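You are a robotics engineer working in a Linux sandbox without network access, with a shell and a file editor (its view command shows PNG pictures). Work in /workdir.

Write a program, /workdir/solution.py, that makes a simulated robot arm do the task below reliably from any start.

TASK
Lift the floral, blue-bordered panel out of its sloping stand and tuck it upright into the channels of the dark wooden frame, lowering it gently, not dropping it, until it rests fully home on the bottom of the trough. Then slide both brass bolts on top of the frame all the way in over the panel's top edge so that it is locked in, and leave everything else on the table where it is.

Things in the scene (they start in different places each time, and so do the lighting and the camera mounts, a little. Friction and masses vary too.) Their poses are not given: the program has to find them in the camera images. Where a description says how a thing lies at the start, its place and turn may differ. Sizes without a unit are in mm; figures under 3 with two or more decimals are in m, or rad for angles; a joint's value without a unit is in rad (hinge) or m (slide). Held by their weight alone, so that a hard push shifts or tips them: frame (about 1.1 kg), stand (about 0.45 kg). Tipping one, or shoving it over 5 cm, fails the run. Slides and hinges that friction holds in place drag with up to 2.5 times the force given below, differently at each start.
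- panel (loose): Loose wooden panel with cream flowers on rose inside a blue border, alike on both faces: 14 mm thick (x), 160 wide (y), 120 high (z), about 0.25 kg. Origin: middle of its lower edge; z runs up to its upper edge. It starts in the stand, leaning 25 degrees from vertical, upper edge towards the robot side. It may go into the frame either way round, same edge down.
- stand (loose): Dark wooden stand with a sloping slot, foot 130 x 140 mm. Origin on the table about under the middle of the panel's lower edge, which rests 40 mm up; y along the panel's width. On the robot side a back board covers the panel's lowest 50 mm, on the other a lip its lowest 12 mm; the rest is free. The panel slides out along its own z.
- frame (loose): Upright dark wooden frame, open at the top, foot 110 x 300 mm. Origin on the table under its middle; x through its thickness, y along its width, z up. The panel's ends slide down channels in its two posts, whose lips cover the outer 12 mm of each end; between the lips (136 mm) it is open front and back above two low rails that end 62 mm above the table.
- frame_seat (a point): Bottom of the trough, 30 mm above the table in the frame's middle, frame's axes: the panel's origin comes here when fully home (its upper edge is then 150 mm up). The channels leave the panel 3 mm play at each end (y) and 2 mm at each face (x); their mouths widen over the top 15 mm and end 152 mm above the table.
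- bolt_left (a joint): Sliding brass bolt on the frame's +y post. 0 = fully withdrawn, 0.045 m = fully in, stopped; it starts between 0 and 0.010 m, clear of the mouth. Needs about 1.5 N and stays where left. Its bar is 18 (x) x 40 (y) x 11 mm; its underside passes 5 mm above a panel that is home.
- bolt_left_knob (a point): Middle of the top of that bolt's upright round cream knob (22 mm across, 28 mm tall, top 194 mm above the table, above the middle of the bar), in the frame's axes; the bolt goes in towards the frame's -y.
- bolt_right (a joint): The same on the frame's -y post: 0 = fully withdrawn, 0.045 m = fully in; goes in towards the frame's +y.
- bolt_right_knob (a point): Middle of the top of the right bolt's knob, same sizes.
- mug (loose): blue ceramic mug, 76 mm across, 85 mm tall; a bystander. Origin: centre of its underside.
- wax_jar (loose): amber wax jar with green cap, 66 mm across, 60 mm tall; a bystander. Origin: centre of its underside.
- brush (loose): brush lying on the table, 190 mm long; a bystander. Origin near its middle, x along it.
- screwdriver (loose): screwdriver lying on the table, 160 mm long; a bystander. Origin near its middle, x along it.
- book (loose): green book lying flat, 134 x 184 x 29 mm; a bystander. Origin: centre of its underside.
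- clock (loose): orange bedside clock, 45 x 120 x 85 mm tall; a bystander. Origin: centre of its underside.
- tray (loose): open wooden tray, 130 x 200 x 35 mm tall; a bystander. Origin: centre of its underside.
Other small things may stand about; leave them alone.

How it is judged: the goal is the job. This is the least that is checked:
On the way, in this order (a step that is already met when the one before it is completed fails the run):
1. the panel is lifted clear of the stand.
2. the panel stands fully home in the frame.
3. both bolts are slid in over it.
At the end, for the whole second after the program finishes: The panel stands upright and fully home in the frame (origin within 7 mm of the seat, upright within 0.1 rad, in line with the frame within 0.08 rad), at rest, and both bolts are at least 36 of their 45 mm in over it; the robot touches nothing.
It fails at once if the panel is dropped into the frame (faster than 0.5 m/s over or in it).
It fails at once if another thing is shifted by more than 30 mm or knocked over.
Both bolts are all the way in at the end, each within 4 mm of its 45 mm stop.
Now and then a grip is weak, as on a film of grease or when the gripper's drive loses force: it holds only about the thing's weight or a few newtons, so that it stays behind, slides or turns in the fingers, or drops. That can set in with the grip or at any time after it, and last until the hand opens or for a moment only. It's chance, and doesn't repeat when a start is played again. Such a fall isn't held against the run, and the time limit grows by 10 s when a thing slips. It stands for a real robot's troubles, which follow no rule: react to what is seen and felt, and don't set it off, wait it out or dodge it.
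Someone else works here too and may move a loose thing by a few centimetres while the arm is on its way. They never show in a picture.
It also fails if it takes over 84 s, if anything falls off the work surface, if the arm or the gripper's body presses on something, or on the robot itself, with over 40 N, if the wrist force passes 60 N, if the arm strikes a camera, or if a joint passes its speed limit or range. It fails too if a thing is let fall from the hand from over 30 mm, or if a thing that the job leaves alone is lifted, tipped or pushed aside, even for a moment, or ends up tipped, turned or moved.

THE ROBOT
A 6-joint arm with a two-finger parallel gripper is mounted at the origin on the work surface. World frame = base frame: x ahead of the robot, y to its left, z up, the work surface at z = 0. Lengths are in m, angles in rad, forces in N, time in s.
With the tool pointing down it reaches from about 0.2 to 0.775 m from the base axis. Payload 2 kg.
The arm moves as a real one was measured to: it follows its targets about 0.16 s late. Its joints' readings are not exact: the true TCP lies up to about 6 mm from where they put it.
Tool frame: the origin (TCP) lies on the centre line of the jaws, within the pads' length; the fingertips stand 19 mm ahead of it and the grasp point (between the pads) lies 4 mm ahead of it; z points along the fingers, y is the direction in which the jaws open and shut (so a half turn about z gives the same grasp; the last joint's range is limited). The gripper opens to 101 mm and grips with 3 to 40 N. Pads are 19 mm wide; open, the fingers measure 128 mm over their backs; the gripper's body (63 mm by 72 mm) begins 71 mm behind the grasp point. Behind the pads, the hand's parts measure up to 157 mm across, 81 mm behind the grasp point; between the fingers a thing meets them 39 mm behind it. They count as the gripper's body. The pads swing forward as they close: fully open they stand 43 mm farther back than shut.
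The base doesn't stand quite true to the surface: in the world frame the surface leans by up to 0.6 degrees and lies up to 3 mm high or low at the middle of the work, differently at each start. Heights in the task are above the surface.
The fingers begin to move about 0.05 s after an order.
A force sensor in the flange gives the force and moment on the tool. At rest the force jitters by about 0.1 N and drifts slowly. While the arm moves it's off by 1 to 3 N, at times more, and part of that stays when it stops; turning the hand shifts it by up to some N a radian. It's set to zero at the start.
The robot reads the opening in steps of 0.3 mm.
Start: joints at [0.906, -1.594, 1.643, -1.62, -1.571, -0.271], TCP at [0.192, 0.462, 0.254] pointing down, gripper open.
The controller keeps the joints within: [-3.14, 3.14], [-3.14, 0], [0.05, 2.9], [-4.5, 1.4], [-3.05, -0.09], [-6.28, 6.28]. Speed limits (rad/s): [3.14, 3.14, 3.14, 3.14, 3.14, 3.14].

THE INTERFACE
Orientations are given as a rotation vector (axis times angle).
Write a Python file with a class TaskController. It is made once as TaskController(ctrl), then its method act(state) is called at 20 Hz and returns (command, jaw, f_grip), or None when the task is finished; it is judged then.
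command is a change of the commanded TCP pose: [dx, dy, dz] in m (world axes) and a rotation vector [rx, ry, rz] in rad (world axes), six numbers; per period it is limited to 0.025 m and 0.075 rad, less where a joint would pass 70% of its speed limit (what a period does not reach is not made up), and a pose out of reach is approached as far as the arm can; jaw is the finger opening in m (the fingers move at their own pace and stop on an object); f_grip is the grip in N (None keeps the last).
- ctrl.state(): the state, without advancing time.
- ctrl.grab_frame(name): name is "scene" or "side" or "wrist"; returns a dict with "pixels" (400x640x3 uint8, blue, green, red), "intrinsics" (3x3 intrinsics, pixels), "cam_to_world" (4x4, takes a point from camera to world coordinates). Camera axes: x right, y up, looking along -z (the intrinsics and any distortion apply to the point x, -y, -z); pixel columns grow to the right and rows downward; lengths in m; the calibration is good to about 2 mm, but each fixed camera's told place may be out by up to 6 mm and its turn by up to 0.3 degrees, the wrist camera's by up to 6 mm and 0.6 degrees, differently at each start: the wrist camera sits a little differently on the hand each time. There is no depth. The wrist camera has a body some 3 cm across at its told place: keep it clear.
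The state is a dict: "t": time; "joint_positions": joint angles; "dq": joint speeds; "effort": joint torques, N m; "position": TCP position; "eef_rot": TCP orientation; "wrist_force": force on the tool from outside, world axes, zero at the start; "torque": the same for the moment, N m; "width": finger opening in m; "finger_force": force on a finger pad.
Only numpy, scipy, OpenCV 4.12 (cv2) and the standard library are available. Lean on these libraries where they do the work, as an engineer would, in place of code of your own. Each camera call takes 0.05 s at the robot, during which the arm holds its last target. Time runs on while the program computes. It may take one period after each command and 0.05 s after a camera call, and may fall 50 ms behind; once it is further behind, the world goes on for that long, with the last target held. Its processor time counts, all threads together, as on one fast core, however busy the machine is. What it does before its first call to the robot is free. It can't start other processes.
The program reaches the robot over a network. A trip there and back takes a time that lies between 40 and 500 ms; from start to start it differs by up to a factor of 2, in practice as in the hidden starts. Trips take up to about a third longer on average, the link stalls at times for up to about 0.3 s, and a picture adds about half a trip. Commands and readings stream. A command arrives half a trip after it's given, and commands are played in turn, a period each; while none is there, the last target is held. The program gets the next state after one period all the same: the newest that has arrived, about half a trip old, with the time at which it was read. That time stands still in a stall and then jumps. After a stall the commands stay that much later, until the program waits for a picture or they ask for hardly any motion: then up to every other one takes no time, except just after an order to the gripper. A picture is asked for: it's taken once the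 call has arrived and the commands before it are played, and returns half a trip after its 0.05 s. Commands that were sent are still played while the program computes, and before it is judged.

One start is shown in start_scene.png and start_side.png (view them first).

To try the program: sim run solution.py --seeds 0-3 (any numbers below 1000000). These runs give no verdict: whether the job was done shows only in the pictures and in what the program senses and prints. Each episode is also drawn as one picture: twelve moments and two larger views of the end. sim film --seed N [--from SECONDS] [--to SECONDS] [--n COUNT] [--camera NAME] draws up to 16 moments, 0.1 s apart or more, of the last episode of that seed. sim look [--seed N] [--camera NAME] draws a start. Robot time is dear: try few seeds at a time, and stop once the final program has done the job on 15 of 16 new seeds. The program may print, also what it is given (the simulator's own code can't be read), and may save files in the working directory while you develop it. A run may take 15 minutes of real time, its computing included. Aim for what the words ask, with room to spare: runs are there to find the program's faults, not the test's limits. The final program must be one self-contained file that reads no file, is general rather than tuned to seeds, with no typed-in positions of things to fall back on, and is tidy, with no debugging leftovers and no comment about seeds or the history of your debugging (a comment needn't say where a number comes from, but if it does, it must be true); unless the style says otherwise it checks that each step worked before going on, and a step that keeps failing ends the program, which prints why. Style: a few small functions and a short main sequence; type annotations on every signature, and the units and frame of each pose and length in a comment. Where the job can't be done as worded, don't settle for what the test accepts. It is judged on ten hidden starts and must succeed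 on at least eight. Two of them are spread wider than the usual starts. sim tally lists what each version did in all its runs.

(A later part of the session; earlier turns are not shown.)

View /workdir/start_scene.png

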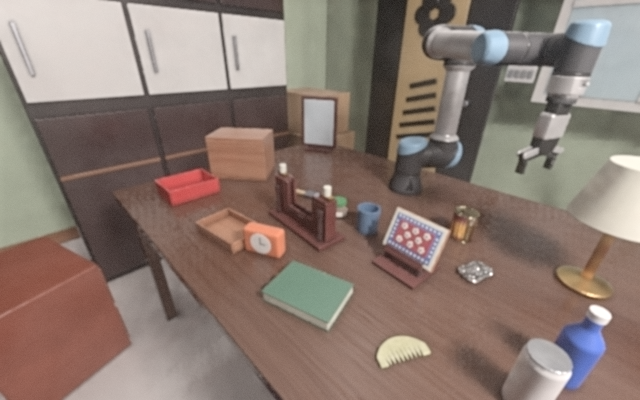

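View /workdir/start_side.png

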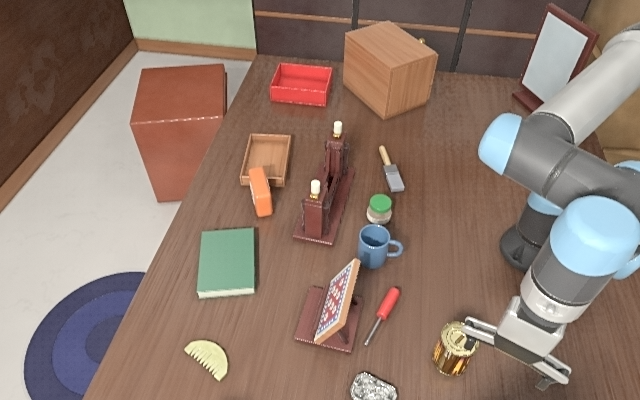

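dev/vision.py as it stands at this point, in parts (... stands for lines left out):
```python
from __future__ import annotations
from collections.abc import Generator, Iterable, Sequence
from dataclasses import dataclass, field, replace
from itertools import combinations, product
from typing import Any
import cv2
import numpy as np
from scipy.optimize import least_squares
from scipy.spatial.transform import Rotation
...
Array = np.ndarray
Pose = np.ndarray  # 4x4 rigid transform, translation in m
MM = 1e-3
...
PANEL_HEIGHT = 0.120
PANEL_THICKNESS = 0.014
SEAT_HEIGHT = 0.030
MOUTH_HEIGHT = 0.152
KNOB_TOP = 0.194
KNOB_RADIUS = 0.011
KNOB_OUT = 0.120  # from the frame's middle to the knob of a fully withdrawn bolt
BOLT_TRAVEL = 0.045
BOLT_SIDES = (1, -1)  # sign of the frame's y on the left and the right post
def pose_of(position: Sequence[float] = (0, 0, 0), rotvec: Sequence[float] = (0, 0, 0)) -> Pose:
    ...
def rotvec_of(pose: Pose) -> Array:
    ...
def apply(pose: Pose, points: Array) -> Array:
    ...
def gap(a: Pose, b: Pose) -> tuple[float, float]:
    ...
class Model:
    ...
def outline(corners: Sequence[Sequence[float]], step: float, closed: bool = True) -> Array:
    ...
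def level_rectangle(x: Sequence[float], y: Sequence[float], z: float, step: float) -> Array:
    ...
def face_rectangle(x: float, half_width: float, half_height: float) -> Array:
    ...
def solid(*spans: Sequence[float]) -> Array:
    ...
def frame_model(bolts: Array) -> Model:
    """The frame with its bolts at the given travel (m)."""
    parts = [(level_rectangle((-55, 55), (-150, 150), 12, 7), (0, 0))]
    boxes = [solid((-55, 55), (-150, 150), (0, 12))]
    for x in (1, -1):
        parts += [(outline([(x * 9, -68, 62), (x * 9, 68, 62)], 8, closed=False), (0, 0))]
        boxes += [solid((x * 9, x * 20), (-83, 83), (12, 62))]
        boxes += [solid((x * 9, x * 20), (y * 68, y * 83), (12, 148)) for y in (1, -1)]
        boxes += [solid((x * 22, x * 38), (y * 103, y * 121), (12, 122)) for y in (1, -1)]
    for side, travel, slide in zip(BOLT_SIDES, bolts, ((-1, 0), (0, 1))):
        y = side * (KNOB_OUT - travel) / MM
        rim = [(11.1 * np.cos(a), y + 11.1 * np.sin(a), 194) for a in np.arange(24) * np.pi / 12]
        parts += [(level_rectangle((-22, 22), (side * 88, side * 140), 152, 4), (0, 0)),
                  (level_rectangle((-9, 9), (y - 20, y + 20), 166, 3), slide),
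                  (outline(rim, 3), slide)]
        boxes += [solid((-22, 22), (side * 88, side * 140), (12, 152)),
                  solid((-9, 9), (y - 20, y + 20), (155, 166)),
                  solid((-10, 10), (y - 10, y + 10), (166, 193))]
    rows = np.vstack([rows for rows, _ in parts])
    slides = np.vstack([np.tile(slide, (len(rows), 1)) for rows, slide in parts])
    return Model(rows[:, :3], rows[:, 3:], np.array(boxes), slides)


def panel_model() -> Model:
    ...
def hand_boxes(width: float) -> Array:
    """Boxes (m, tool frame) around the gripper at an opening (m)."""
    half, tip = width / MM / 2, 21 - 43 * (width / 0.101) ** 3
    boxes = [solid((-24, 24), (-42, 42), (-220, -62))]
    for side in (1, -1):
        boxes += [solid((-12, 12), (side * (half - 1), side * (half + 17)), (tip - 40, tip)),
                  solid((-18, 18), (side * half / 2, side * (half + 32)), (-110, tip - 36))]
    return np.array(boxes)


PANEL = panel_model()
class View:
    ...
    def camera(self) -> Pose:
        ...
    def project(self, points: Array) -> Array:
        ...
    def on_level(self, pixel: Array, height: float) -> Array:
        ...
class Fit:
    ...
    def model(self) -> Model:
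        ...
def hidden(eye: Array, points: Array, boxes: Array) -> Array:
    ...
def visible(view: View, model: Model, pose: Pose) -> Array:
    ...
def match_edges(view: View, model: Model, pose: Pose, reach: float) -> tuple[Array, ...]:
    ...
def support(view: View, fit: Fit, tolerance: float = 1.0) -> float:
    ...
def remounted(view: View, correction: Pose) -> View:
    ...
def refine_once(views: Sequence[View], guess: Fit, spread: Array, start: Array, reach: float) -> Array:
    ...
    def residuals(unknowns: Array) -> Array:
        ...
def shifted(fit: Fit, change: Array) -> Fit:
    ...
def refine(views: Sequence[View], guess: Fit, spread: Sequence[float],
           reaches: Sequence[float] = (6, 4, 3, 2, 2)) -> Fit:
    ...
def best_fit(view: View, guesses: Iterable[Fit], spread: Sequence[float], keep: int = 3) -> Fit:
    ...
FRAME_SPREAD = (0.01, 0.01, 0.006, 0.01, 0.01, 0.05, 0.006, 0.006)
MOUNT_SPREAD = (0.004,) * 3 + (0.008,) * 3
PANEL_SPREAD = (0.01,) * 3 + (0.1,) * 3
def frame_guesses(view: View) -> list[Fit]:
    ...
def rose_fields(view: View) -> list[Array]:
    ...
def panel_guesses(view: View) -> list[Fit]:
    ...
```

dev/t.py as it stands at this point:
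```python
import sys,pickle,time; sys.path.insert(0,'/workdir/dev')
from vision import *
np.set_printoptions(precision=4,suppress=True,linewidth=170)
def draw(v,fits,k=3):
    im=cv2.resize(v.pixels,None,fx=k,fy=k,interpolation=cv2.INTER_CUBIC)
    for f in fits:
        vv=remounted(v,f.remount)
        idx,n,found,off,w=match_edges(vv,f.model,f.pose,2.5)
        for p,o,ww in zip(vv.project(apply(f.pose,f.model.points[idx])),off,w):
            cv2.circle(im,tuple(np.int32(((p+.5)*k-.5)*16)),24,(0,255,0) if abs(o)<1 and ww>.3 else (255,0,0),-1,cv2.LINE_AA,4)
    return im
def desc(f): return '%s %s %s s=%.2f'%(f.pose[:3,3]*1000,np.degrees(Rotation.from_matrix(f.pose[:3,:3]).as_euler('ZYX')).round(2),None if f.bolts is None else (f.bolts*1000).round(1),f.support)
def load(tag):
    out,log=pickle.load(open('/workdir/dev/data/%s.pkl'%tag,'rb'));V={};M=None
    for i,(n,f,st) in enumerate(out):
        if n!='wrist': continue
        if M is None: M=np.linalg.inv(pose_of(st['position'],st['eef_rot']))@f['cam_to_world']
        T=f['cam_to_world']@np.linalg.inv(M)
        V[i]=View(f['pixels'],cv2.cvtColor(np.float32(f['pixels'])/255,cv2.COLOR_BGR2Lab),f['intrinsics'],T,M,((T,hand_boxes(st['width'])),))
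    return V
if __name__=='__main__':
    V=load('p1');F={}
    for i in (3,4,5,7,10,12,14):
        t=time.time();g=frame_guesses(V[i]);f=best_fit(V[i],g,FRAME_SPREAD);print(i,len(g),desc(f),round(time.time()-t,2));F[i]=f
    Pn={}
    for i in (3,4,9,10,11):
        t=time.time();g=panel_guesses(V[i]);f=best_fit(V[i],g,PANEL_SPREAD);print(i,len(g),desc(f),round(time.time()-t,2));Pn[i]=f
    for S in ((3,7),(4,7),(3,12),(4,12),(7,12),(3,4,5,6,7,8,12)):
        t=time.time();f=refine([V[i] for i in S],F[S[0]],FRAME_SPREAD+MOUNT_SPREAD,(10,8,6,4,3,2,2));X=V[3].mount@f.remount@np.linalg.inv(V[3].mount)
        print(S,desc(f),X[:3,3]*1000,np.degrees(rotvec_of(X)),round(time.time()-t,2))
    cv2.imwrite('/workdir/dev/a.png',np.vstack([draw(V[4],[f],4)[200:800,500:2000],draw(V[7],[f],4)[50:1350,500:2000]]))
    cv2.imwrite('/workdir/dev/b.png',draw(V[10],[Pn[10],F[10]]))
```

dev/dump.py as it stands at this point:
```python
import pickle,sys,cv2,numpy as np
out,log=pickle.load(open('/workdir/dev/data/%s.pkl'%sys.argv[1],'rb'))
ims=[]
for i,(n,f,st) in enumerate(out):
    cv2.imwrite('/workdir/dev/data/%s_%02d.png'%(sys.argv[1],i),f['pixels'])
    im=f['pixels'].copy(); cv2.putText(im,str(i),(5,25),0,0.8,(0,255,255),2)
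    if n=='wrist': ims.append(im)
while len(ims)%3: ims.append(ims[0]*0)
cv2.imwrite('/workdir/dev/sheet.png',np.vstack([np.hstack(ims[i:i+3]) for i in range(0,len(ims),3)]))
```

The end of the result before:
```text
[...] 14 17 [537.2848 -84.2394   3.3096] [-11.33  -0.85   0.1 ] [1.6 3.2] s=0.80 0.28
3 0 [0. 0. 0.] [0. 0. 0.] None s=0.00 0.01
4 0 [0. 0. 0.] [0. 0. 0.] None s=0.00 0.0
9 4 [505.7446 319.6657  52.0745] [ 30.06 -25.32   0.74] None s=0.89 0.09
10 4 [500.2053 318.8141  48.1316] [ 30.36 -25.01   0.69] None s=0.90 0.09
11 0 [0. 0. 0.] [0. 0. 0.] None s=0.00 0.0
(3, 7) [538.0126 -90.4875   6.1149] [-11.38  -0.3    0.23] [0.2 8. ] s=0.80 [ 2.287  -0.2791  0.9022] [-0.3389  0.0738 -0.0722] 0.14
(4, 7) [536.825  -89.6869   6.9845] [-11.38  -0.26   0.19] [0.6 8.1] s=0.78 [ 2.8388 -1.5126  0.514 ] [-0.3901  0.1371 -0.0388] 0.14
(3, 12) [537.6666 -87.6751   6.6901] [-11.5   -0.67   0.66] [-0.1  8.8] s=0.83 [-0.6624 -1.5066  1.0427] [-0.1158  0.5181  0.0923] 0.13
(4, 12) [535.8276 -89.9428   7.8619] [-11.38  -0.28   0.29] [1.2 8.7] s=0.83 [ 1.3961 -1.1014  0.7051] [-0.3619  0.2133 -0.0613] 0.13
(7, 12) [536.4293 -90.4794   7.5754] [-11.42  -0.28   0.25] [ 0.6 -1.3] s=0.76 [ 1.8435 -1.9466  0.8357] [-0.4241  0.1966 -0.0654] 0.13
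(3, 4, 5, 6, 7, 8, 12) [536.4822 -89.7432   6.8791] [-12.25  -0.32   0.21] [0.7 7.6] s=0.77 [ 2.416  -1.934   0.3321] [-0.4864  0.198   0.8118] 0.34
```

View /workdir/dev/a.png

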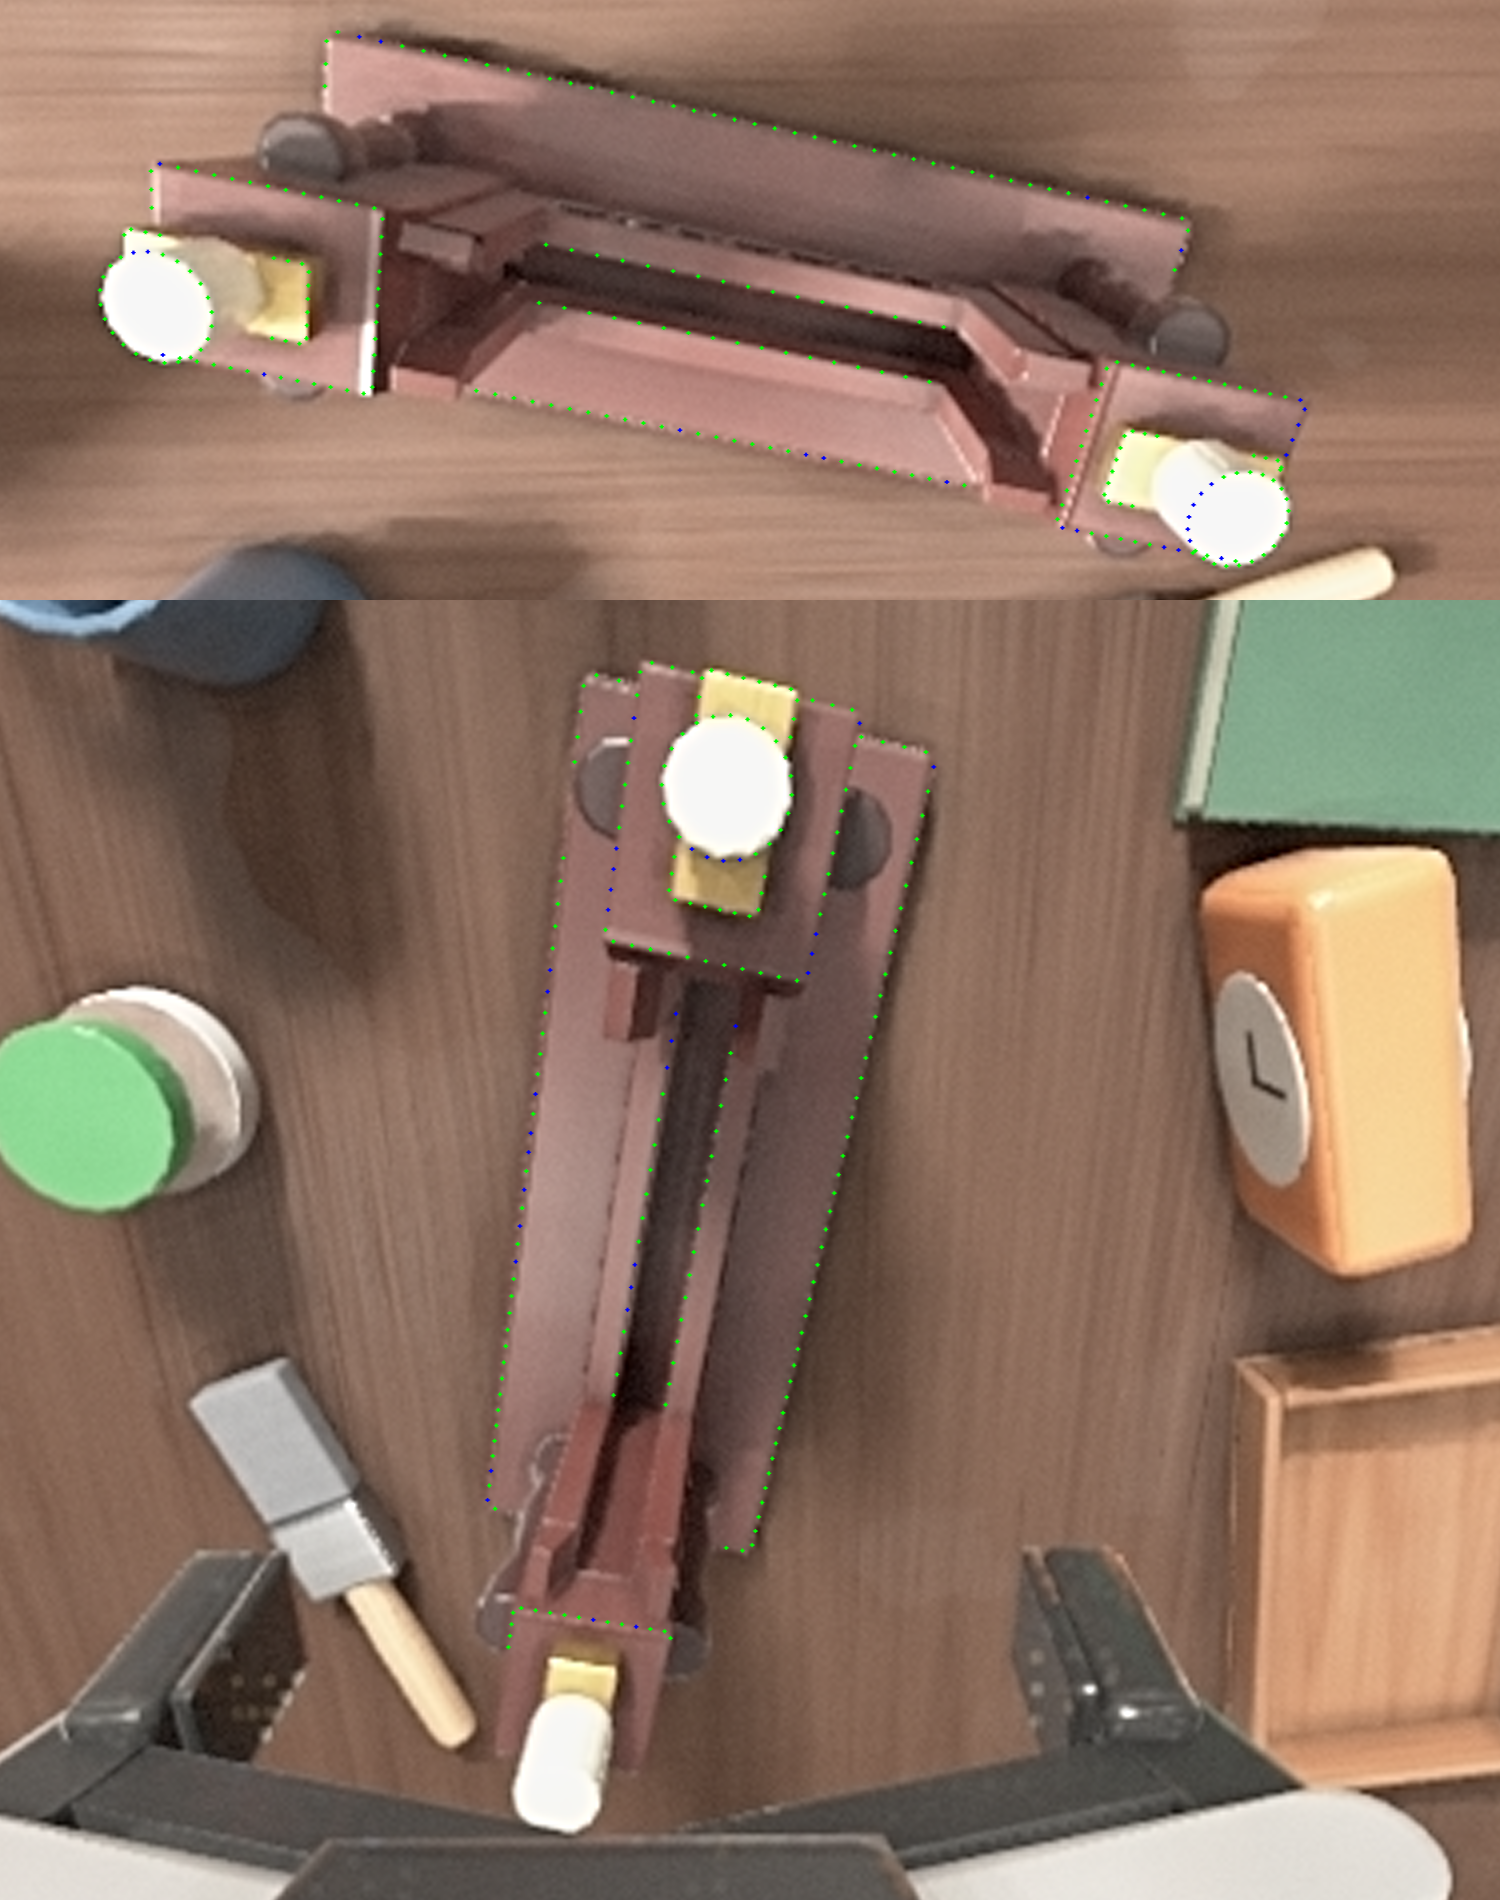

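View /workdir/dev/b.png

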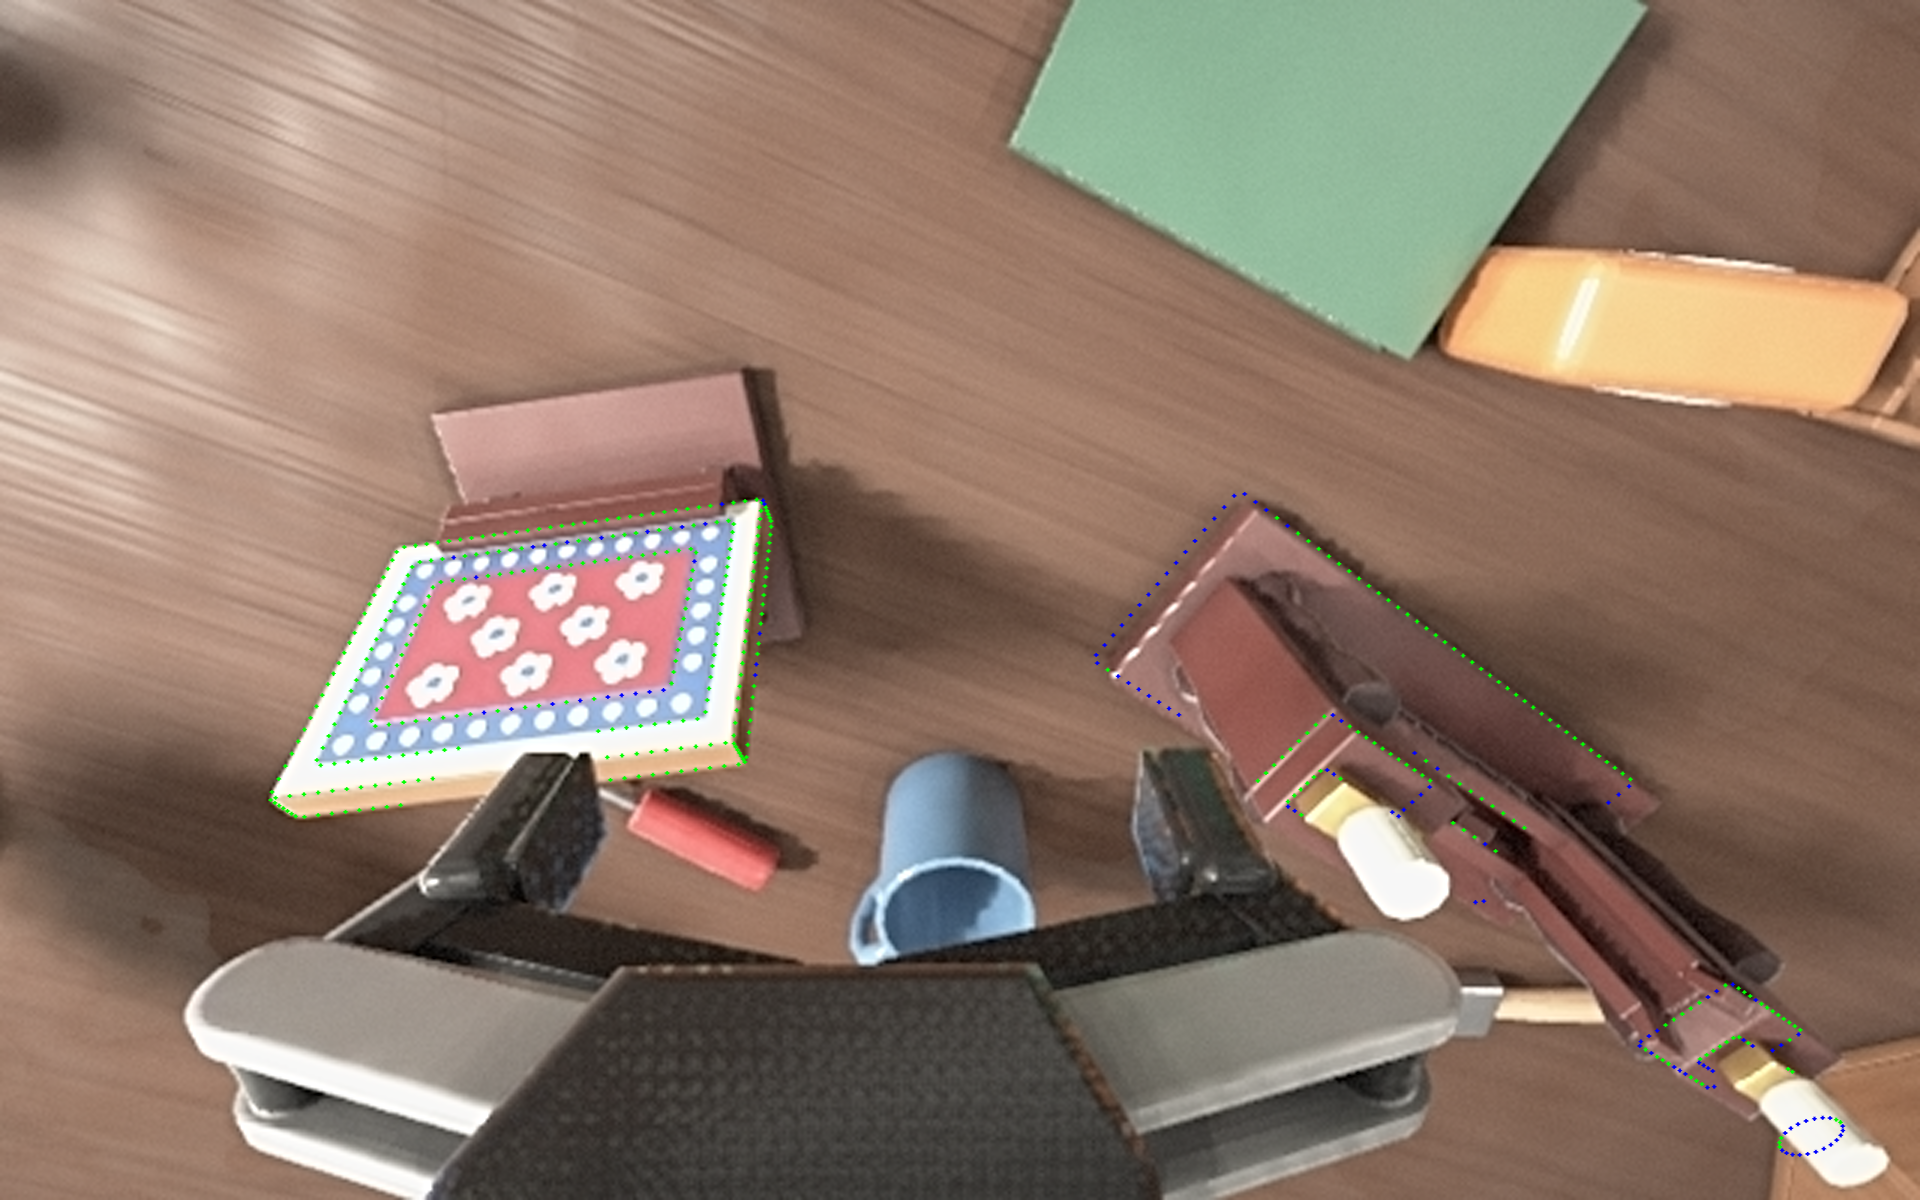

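```bash
cd /workdir; cat > dev/t2.py <<'E'
from t import *
V=load('p1');S=(3,4,5,6,7,8,12,10)
V={i:replace(v,screens=((v.tool,hand_boxes(.1)*np.array([.7,1,1])),)) for i,v in V.items()}
f=best_fit(V[3],frame_guesses(V[3]),FRAME_SPREAD)
f=refine([V[i] for i in S],f,FRAME_SPREAD+MOUNT_SPREAD,(10,8,6,4,3,2,2));print(desc(f))
names='footx footy footz railx railz postx posti posto postz barx bary barz knobr knobz k1 f cx cy'.split()
d0=np.array([55,150,12,9,62,22,88,140,152,9,20,166,11.1,194,0,0,0,0.])
m=f.model;P0=m.points*1000
def pts(d,db):
    P=P0.copy();z=P0[:,2].round();ax=abs(P0[:,0]);ay=abs(P0[:,1]);sx=np.sign(P0[:,0]);sy=np.sign(P0[:,1]);e=d-d0
    isy=abs(m.tangents[:,1])>.99;isx=abs(m.tangents[:,0])>.99
    c=sy*(120-np.where(sy>0,f.bolts[0],f.bolts[1])*1000)
    k=z==12;P[k&isy,0]+=e[0]*sx[k&isy];P[k&isx,1]+=e[1]*sy[k&isx];P[k,2]+=e[2]
    k=z==62;P[k,0]+=e[3]*sx[k];P[k,2]+=e[4]
    k=z==152;P[k&isy,0]+=e[5]*sx[k&isy];P[k&isx,1]+=(np.where(ay<100,e[6],e[7])*sy)[k&isx];P[k,2]+=e[8]
    k=z==166;P[k&isy,0]+=e[9]*sx[k&isy];P[k&isx,1]+=(e[10]*np.sign(P0[:,1]-c))[k&isx];P[k,2]+=e[11]
    k=z==194;P[k,0]*=d[12]/11.1;P[k,1]=(c+(P0[:,1]-c)*d[12]/11.1)[k];P[k,2]+=e[13]
    return P/1000+np.outer(m.slides@db,(0,1,0))
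M=[match_edges(remounted(V[i],f.remount),m,f.pose,2.5) for i in S]
def res(x):
    d=x[14:];P=pts(d,x[6:8]);T=f.pose@pose_of(x[:3],x[3:6]);r=[]
    for i,(idx,n,fo,o,w) in zip(S,M):
        v=remounted(V[i],f.remount@pose_of(x[8:11],x[11:14]));u=v.project(apply(T,P[idx]));c=v.intrinsics[:2,2];q=(u-c)/280
        u=c+d[16:18]+280*q*(1+d[15]/100+d[14]/100*(q*q).sum(1,keepdims=True));r.append(w*((u-fo)*n).sum(1))
    return np.concatenate(r+[x[8:14]*100,(d-d0)*np.array([.3]*8+[30]+[.3]*4+[3,.3,.5,.3,.3])])
s=least_squares(res,np.r_[np.zeros(14),d0],loss='cauchy',f_scale=.5,x_scale='jac')
print(dict(zip(names,s.x[14:].round(2).tolist())),s.x[:14]);print(np.median(abs(s.fun)),np.median(abs(res(np.r_[np.zeros(14),d0]))))
E
cd dev; OMP_NUM_THREADS=1 python3 t2.py
```

```text
[536.4714 -89.8391   6.7233] [-12.25  -0.34   0.17] [0.6 7.5] s=0.69
{'footx': 55.15, 'footy': 150.15, 'footz': 13.99, 'railx': 8.89, 'railz': 62.07, 'postx': 21.83, 'posti': 88.19, 'posto': 140.44, 'postz': 152.0, 'barx': 9.02, 'bary': 20.28, 'barz': 164.65, 'knobr': 11.1, 'knobz': 192.76, 'k1': -0.21, 'f': 0.06, 'cx': 0.12, 'cy': -1.15} [-0.0001  0.0002 -0.0001  0.0019  0.0008 -0.0003 -0.0005 -0.0007  0.0005  0.0006  0.      0.0022  0.001   0.0003]
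0.1896966596482596 0.27888987719075115
```

```bash
cd /workdir; python3 - <<'E'
s=open('dev/vision.py').read()
s=s.replace("(-150, 150), 12, 7)","(-150, 150), 14, 7)").replace("(side * 88, side * 140), 152, 4)","(side * 88, side * 140), 153, 4)").replace("(0, 12))]","(0, 14))]")
s=s.replace("""    boxes = [solid((-24, 24), (-42, 42), (-220, -62))]
""","""    boxes = [solid((-19, 19), (-42, 42), (-220, -62))]
""").replace("solid((-18, 18), (side * half / 2, side * (half + 32)), (-110, tip - 36))]","solid((-14, 14), (side * half * 0.7, side * (half + 32)), (-110, tip - 40))]")
open('dev/vision.py','w').write(s)
E
cat > dev/motion.py <<'E'


# ---------------------------------------------------------------- the robot

PERIOD = 0.05  # s
Command = tuple[Array, float, float]  # TCP step (m, rad; world axes), jaw opening (m), grip (N)
Steps = Generator[Command, None, Any]


class Failure(Exception):
    """A step that cannot be made to work."""


class Robot:
    """Smooth moves, the gripper and the wrist camera. Poses are of the TCP in the world frame."""

    def __init__(self, ctrl: Any) -> None:
        self.ctrl = ctrl
        self.state = ctrl.state()
        self.target = self.pose
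        self.jaw = 0.1
        self.grip = GRIP
        self.told_mount = np.linalg.inv(self.pose) @ ctrl.grab_frame("wrist")["cam_to_world"]
        self.remount = pose_of()

    @property
    def pose(self) -> Pose:
        return pose_of(self.state["position"], self.state["eef_rot"])

    def step_to(self, target: Pose) -> Command:
        """The command that takes the commanded pose to a nearby one."""
        step = np.r_[target[:3, 3] - self.target[:3, 3], rotvec_of(target @ np.linalg.inv(self.target))]
        self.target = target
        return step, self.jaw, self.grip

    def hold(self, seconds: float) -> Steps:
        for _ in range(round(seconds / PERIOD)):
            yield self.step_to(self.target)

    def move(self, goal: Pose, speed: float = 0.35, guard: float = np.inf) -> Steps:
        """Go straight to a pose at up to `speed` m/s. Returns False, back where it was felt,
        if the force on the tool changes by more than `guard` N."""
        tare = self.state["wrist_force"]
        for pose in path(self.target, goal, speed):
            yield self.step_to(pose)
            if np.linalg.norm(self.state["wrist_force"] - tare) > guard:
                yield from self.move(self.pose)
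                return False
        return True

    def settle(self) -> Steps:
        """Wait until the readings show the arm at its target."""
        for _ in range(round(1.5 / PERIOD)):
            distance, angle = gap(self.pose, self.target)
            if distance < 0.5 * MM and angle < 0.005:
                return
            yield from self.hold(PERIOD)

    def set_jaw(self, opening: float) -> Steps:
        """Move the fingers and wait until they have arrived (m) or press on something."""
        closing = opening < self.state["width"]
        self.jaw = opening
        for _ in range(round(2.5 / PERIOD)):
            yield from self.hold(PERIOD)
            pressing = closing and self.state["finger_force"] > 0.7 * self.grip
            if pressing or abs(self.state["width"] - opening) < 2 * MM:
                return

    def look(self) -> Steps:
        """Let the arm come to rest and return a View."""
        yield from self.hold(0.3)
        shot = self.ctrl.grab_frame("wrist")
        self.state = self.ctrl.state()
        tool = shot["cam_to_world"] @ np.linalg.inv(self.told_mount)
        lab = cv2.cvtColor(np.float32(shot["pixels"]) / 255, cv2.COLOR_BGR2Lab)
        return View(shot["pixels"], lab, shot["intrinsics"], tool, self.told_mount @ self.remount,
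                    ((tool, hand_boxes(self.state["width"])),))


def path(start: Pose, goal: Pose, speed: float) -> list[Pose]:
    """Poses, one a period, along a straight line with smooth ramps and a top speed in m/s."""
    distance, angle = gap(start, goal)
    cruise = max(distance / speed, angle / 1.2, np.sqrt(distance / 1.0))
    ramp = min(cruise, 0.15 + 1.5 * speed)
    rates = np.convolve(np.ones(int(cruise / PERIOD) + 1), np.hanning(int(ramp / PERIOD) + 3)[1:-1])
    turn = rotvec_of(goal @ np.linalg.inv(start))
    poses = []
    for share in np.cumsum(rates) / rates.sum():
        poses.append(pose_of(rotvec=share * turn) @ start)
        poses[-1][:3, 3] = start[:3, 3] + share * (goal[:3, 3] - start[:3, 3])
    return poses


GRIP = 20.0
DOWN = pose_of(rotvec=(np.pi, 0, 0))
ALONG = pose_of(rotvec=(0, 0, np.pi / 2)) @ DOWN
GRASP = pose_of((0, 0, PANEL_HEIGHT - 0.024)) @ ALONG
E
cat > dev/p2.py <<'E'
import pickle
np.set_printoptions(precision=4,suppress=True,linewidth=170)
def desc(f): return '%s %s %s s=%.2f'%((f.pose[:3,3]*1000).round(1),np.degrees(Rotation.from_matrix(f.pose[:3,:3]).as_euler('ZYX')).round(2),None if f.bolts is None else (f.bolts*1000).round(1),f.support)
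VS=[];LOG=[]
def job(r):
    def look():
        v=yield from r.look();VS.append(dict(v.__dict__,lab=None));return v
    yield from r.move(pose_of((.56,.17,.38))@DOWN); v1=yield from look()
    yield from r.move(pose_of((.56,-.17,.38))@DOWN); v2=yield from look()
    f=best_fit(v2,frame_guesses(v2),FRAME_SPREAD);print(desc(f))
    yield from r.move(f.pose@pose_of((0,0,.31))@ALONG); v3=yield from look()
    f=refine([v1,v2,v3],f,FRAME_SPREAD+MOUNT_SPREAD,(10,8,6,4,3,2,2));X=v3.mount@f.remount@np.linalg.inv(v3.mount);print(desc(f),X[:3,3]*1000,np.degrees(rotvec_of(X)))
    r.remount=f.remount
    yield from r.move(pose_of((.55,.27,.27))@ALONG); v=yield from look()
    p=best_fit(v,panel_guesses(v),PANEL_SPREAD);print(desc(p))
    r.jaw=.045
    yield from r.move(p.pose@pose_of((0,0,.06))@GRASP); v=yield from look()
    p=refine([v],p,(.003,)*3+(.01,)*3);print(desc(p))
    yield from r.move(p.pose@GRASP,.1); yield from r.settle(); print('at',r.state['t'])
    yield from r.set_jaw(0); v=yield from look()
    print(desc(refine([v],p,(.003,)*3+(.01,)*3)))
    yield from r.move(p.pose@pose_of((0,0,.06))@GRASP,.1); v=yield from look()
    def inhand(v):
        h=refine([v],Fit(v.tool@np.linalg.inv(GRASP)),(.002,.005,.01,.05,.01,.01)); print('held',desc(replace(h,pose=GRASP@np.linalg.inv(v.tool)@h.pose)));return h
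    inhand(v)
    yield from r.move(pose_of((*r.target[:2,3],.32))@ALONG)
    yield from r.move(f.pose@pose_of((.075,0,.215))@GRASP); v=yield from look(); h=inhand(v)
    print(desc(refine([replace(v,screens=v.screens+((h.pose,PANEL.boxes),))],f,FRAME_SPREAD)))
    yield from r.move(f.pose@pose_of((0,0,.215))@GRASP)
    yield from r.move(f.pose@pose_of((0,0,.17))@GRASP); v=yield from look(); h=inhand(v)
    print(desc(refine([replace(v,screens=v.screens+((h.pose,PANEL.boxes),))],f,FRAME_SPREAD)))
    print('insert',r.state['t'])
    print((yield from r.move(f.pose@pose_of((0,0,.13))@GRASP,.02,10)))
    print((yield from r.move(f.pose@pose_of((0,0,.038))@GRASP,.05,10))); v=yield from look(); h=inhand(v)
    print('seat',r.state['t'])
    print((yield from r.move(f.pose@pose_of((0,0,.024))@GRASP,.005,6))); v=yield from look(); h=inhand(v)
    print(np.linalg.inv(f.pose)@r.pose@np.linalg.inv(GRASP))
    yield from r.set_jaw(.045)
    yield from r.move(f.pose@pose_of((0,0,.25))@ALONG)
    r.jaw=0
    yield from r.move(f.pose@pose_of((.075,0,.3))@ALONG); v=yield from look()
    f=refine([v],f,FRAME_SPREAD);print(desc(f))
    for side,q in zip(BOLT_SIDES,f.bolts):
        y=KNOB_OUT-q+.028
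        yield from r.move(f.pose@pose_of((0,side*y,.24))@ALONG)
        yield from r.move(f.pose@pose_of((0,side*y,.197))@ALONG,.1);yield from r.settle();print('push',r.state['t'])
        yield from r.move(f.pose@pose_of((0,side*.1,.197))@ALONG,.04);yield from r.hold(.8)
        yield from r.move(f.pose@pose_of((0,side*.092,.197))@ALONG,.005);yield from r.hold(.8)
        yield from r.move(f.pose@pose_of((0,side*.1,.197))@ALONG)
        yield from r.move(f.pose@pose_of((0,side*.1,.24))@ALONG)
    yield from r.move(f.pose@pose_of((.075,0,.3))@ALONG); v=yield from look()
    f=refine([v],replace(f,bolts=np.full(2,.045)),FRAME_SPREAD);print(desc(f))
class TaskController:
    def __init__(s,ctrl): s.r=Robot(ctrl); s.g=job(s.r)
    def act(s,st):
        s.r.state=st;LOG.append((st,s.r.target))
        c=next(s.g,None)
        if c is None: pickle.dump((VS,LOG),open('/workdir/dev/data/p2.pkl','wb'))
        return c
E
cat dev/vision.py dev/motion.py dev/p2.py > dev/probe2.py; sim run dev/probe2.py --seeds 0
cat > dev/u.py <<'E'
from t import *
def loadv(tag):
    d=pickle.load(open('/workdir/dev/data/%s.pkl'%tag,'rb'))
    return [View(**dict(v,lab=cv2.cvtColor(np.float32(v['pixels'])/255,cv2.COLOR_BGR2Lab))) for v in d[0]],d[1]
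def sheet(ims,name='sheet',n=3):
    ims=[cv2.putText(m.copy(),str(i),(5,25),0,0.8,(0,255,255),2) for i,m in enumerate(ims)]
    while len(ims)%n: ims.append(ims[0]*0)
    cv2.imwrite('/workdir/dev/%s.png'%name,np.vstack([np.hstack(ims[i:i+n]) for i in range(0,len(ims),n)]))
if __name__=='__main__':
    V,L=loadv(sys.argv[1]);sheet([v.pixels for v in V])
E
cd dev; python3 u.py p2
```

View /workdir/dev/sheet.png

```text
seed 0: ran (49.33 s, 0.87 s of it while the program computed)
  peaks (forces smoothed over 0.04 s; joint_speed as a share of its limit): {'wrist_N': 28.88, 'joint_speed': 0.5}
  printed:
    [529.3 -86.    0.5] [-11.26   0.02   0.23] [0.6 2.8] s=0.84
    [536.5 -88.8   3.8] [-12.38  -0.34   0.39] [0.3 7.2] s=0.78 [ 2.6442 -1.6208  1.7171] [-0.3564  0.2762  0.9098]
    [505.2 321.1  44.2] [ 29.48 -25.44   0.35] None s=0.85
    [506.2 316.   43. ] [ 29.46 -23.32  -1.69] None s=0.89
    at 13.225
    [506.3 321.2  45.2] [ 27.63 -25.42   1.13] None s=0.68
    held [2.8 4.7 3. ] [-0.53 -1.12  2.46] None s=0.79
    held [2.  4.7 5.4] [-0.69 -0.68  2.14] None s=0.84
    [535.3 -88.8   3.7] [-12.1    0.08   0.26] [0.2 7.2] s=0.89
    held [2.6 4.8 5.3] [-0.55 -0.94  2.22] None s=0.84
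    [536.7 -88.8   3.7] [-12.37  -0.29   0.45] [0.2 7.2] s=0.81
    insert 20.8583
    True
    True
    held [ 1.4 -2.1  1.5] [ 0.62 -0.41 -0.58] None s=0.62
    seat 25.7167
    False
    held [-1.2 -3.8  5.1] [ 0.9   1.52 -2.21] None s=0.71
    [[ 1.     -0.0001 -0.0013  0.0005]
     [ 0.0001  1.      0.0002  0.    ]
     [ 0.0013 -0.0002  1.      0.0291]
     [ 0.      0.      0.      1.    ]]
    [538.  -87.4   3. ] [-12.39  -0.87   0.22] [0.2 7.2] s=0.78
    push 33.4583
    push 41.3167
    [538.4 -82.7  -1.4] [-12.42  -1.13   0.54] [44.6 43. ] s=0.75
seed 0 drawn, picture: /workdir/pics/film_3_0.png
1 run
```

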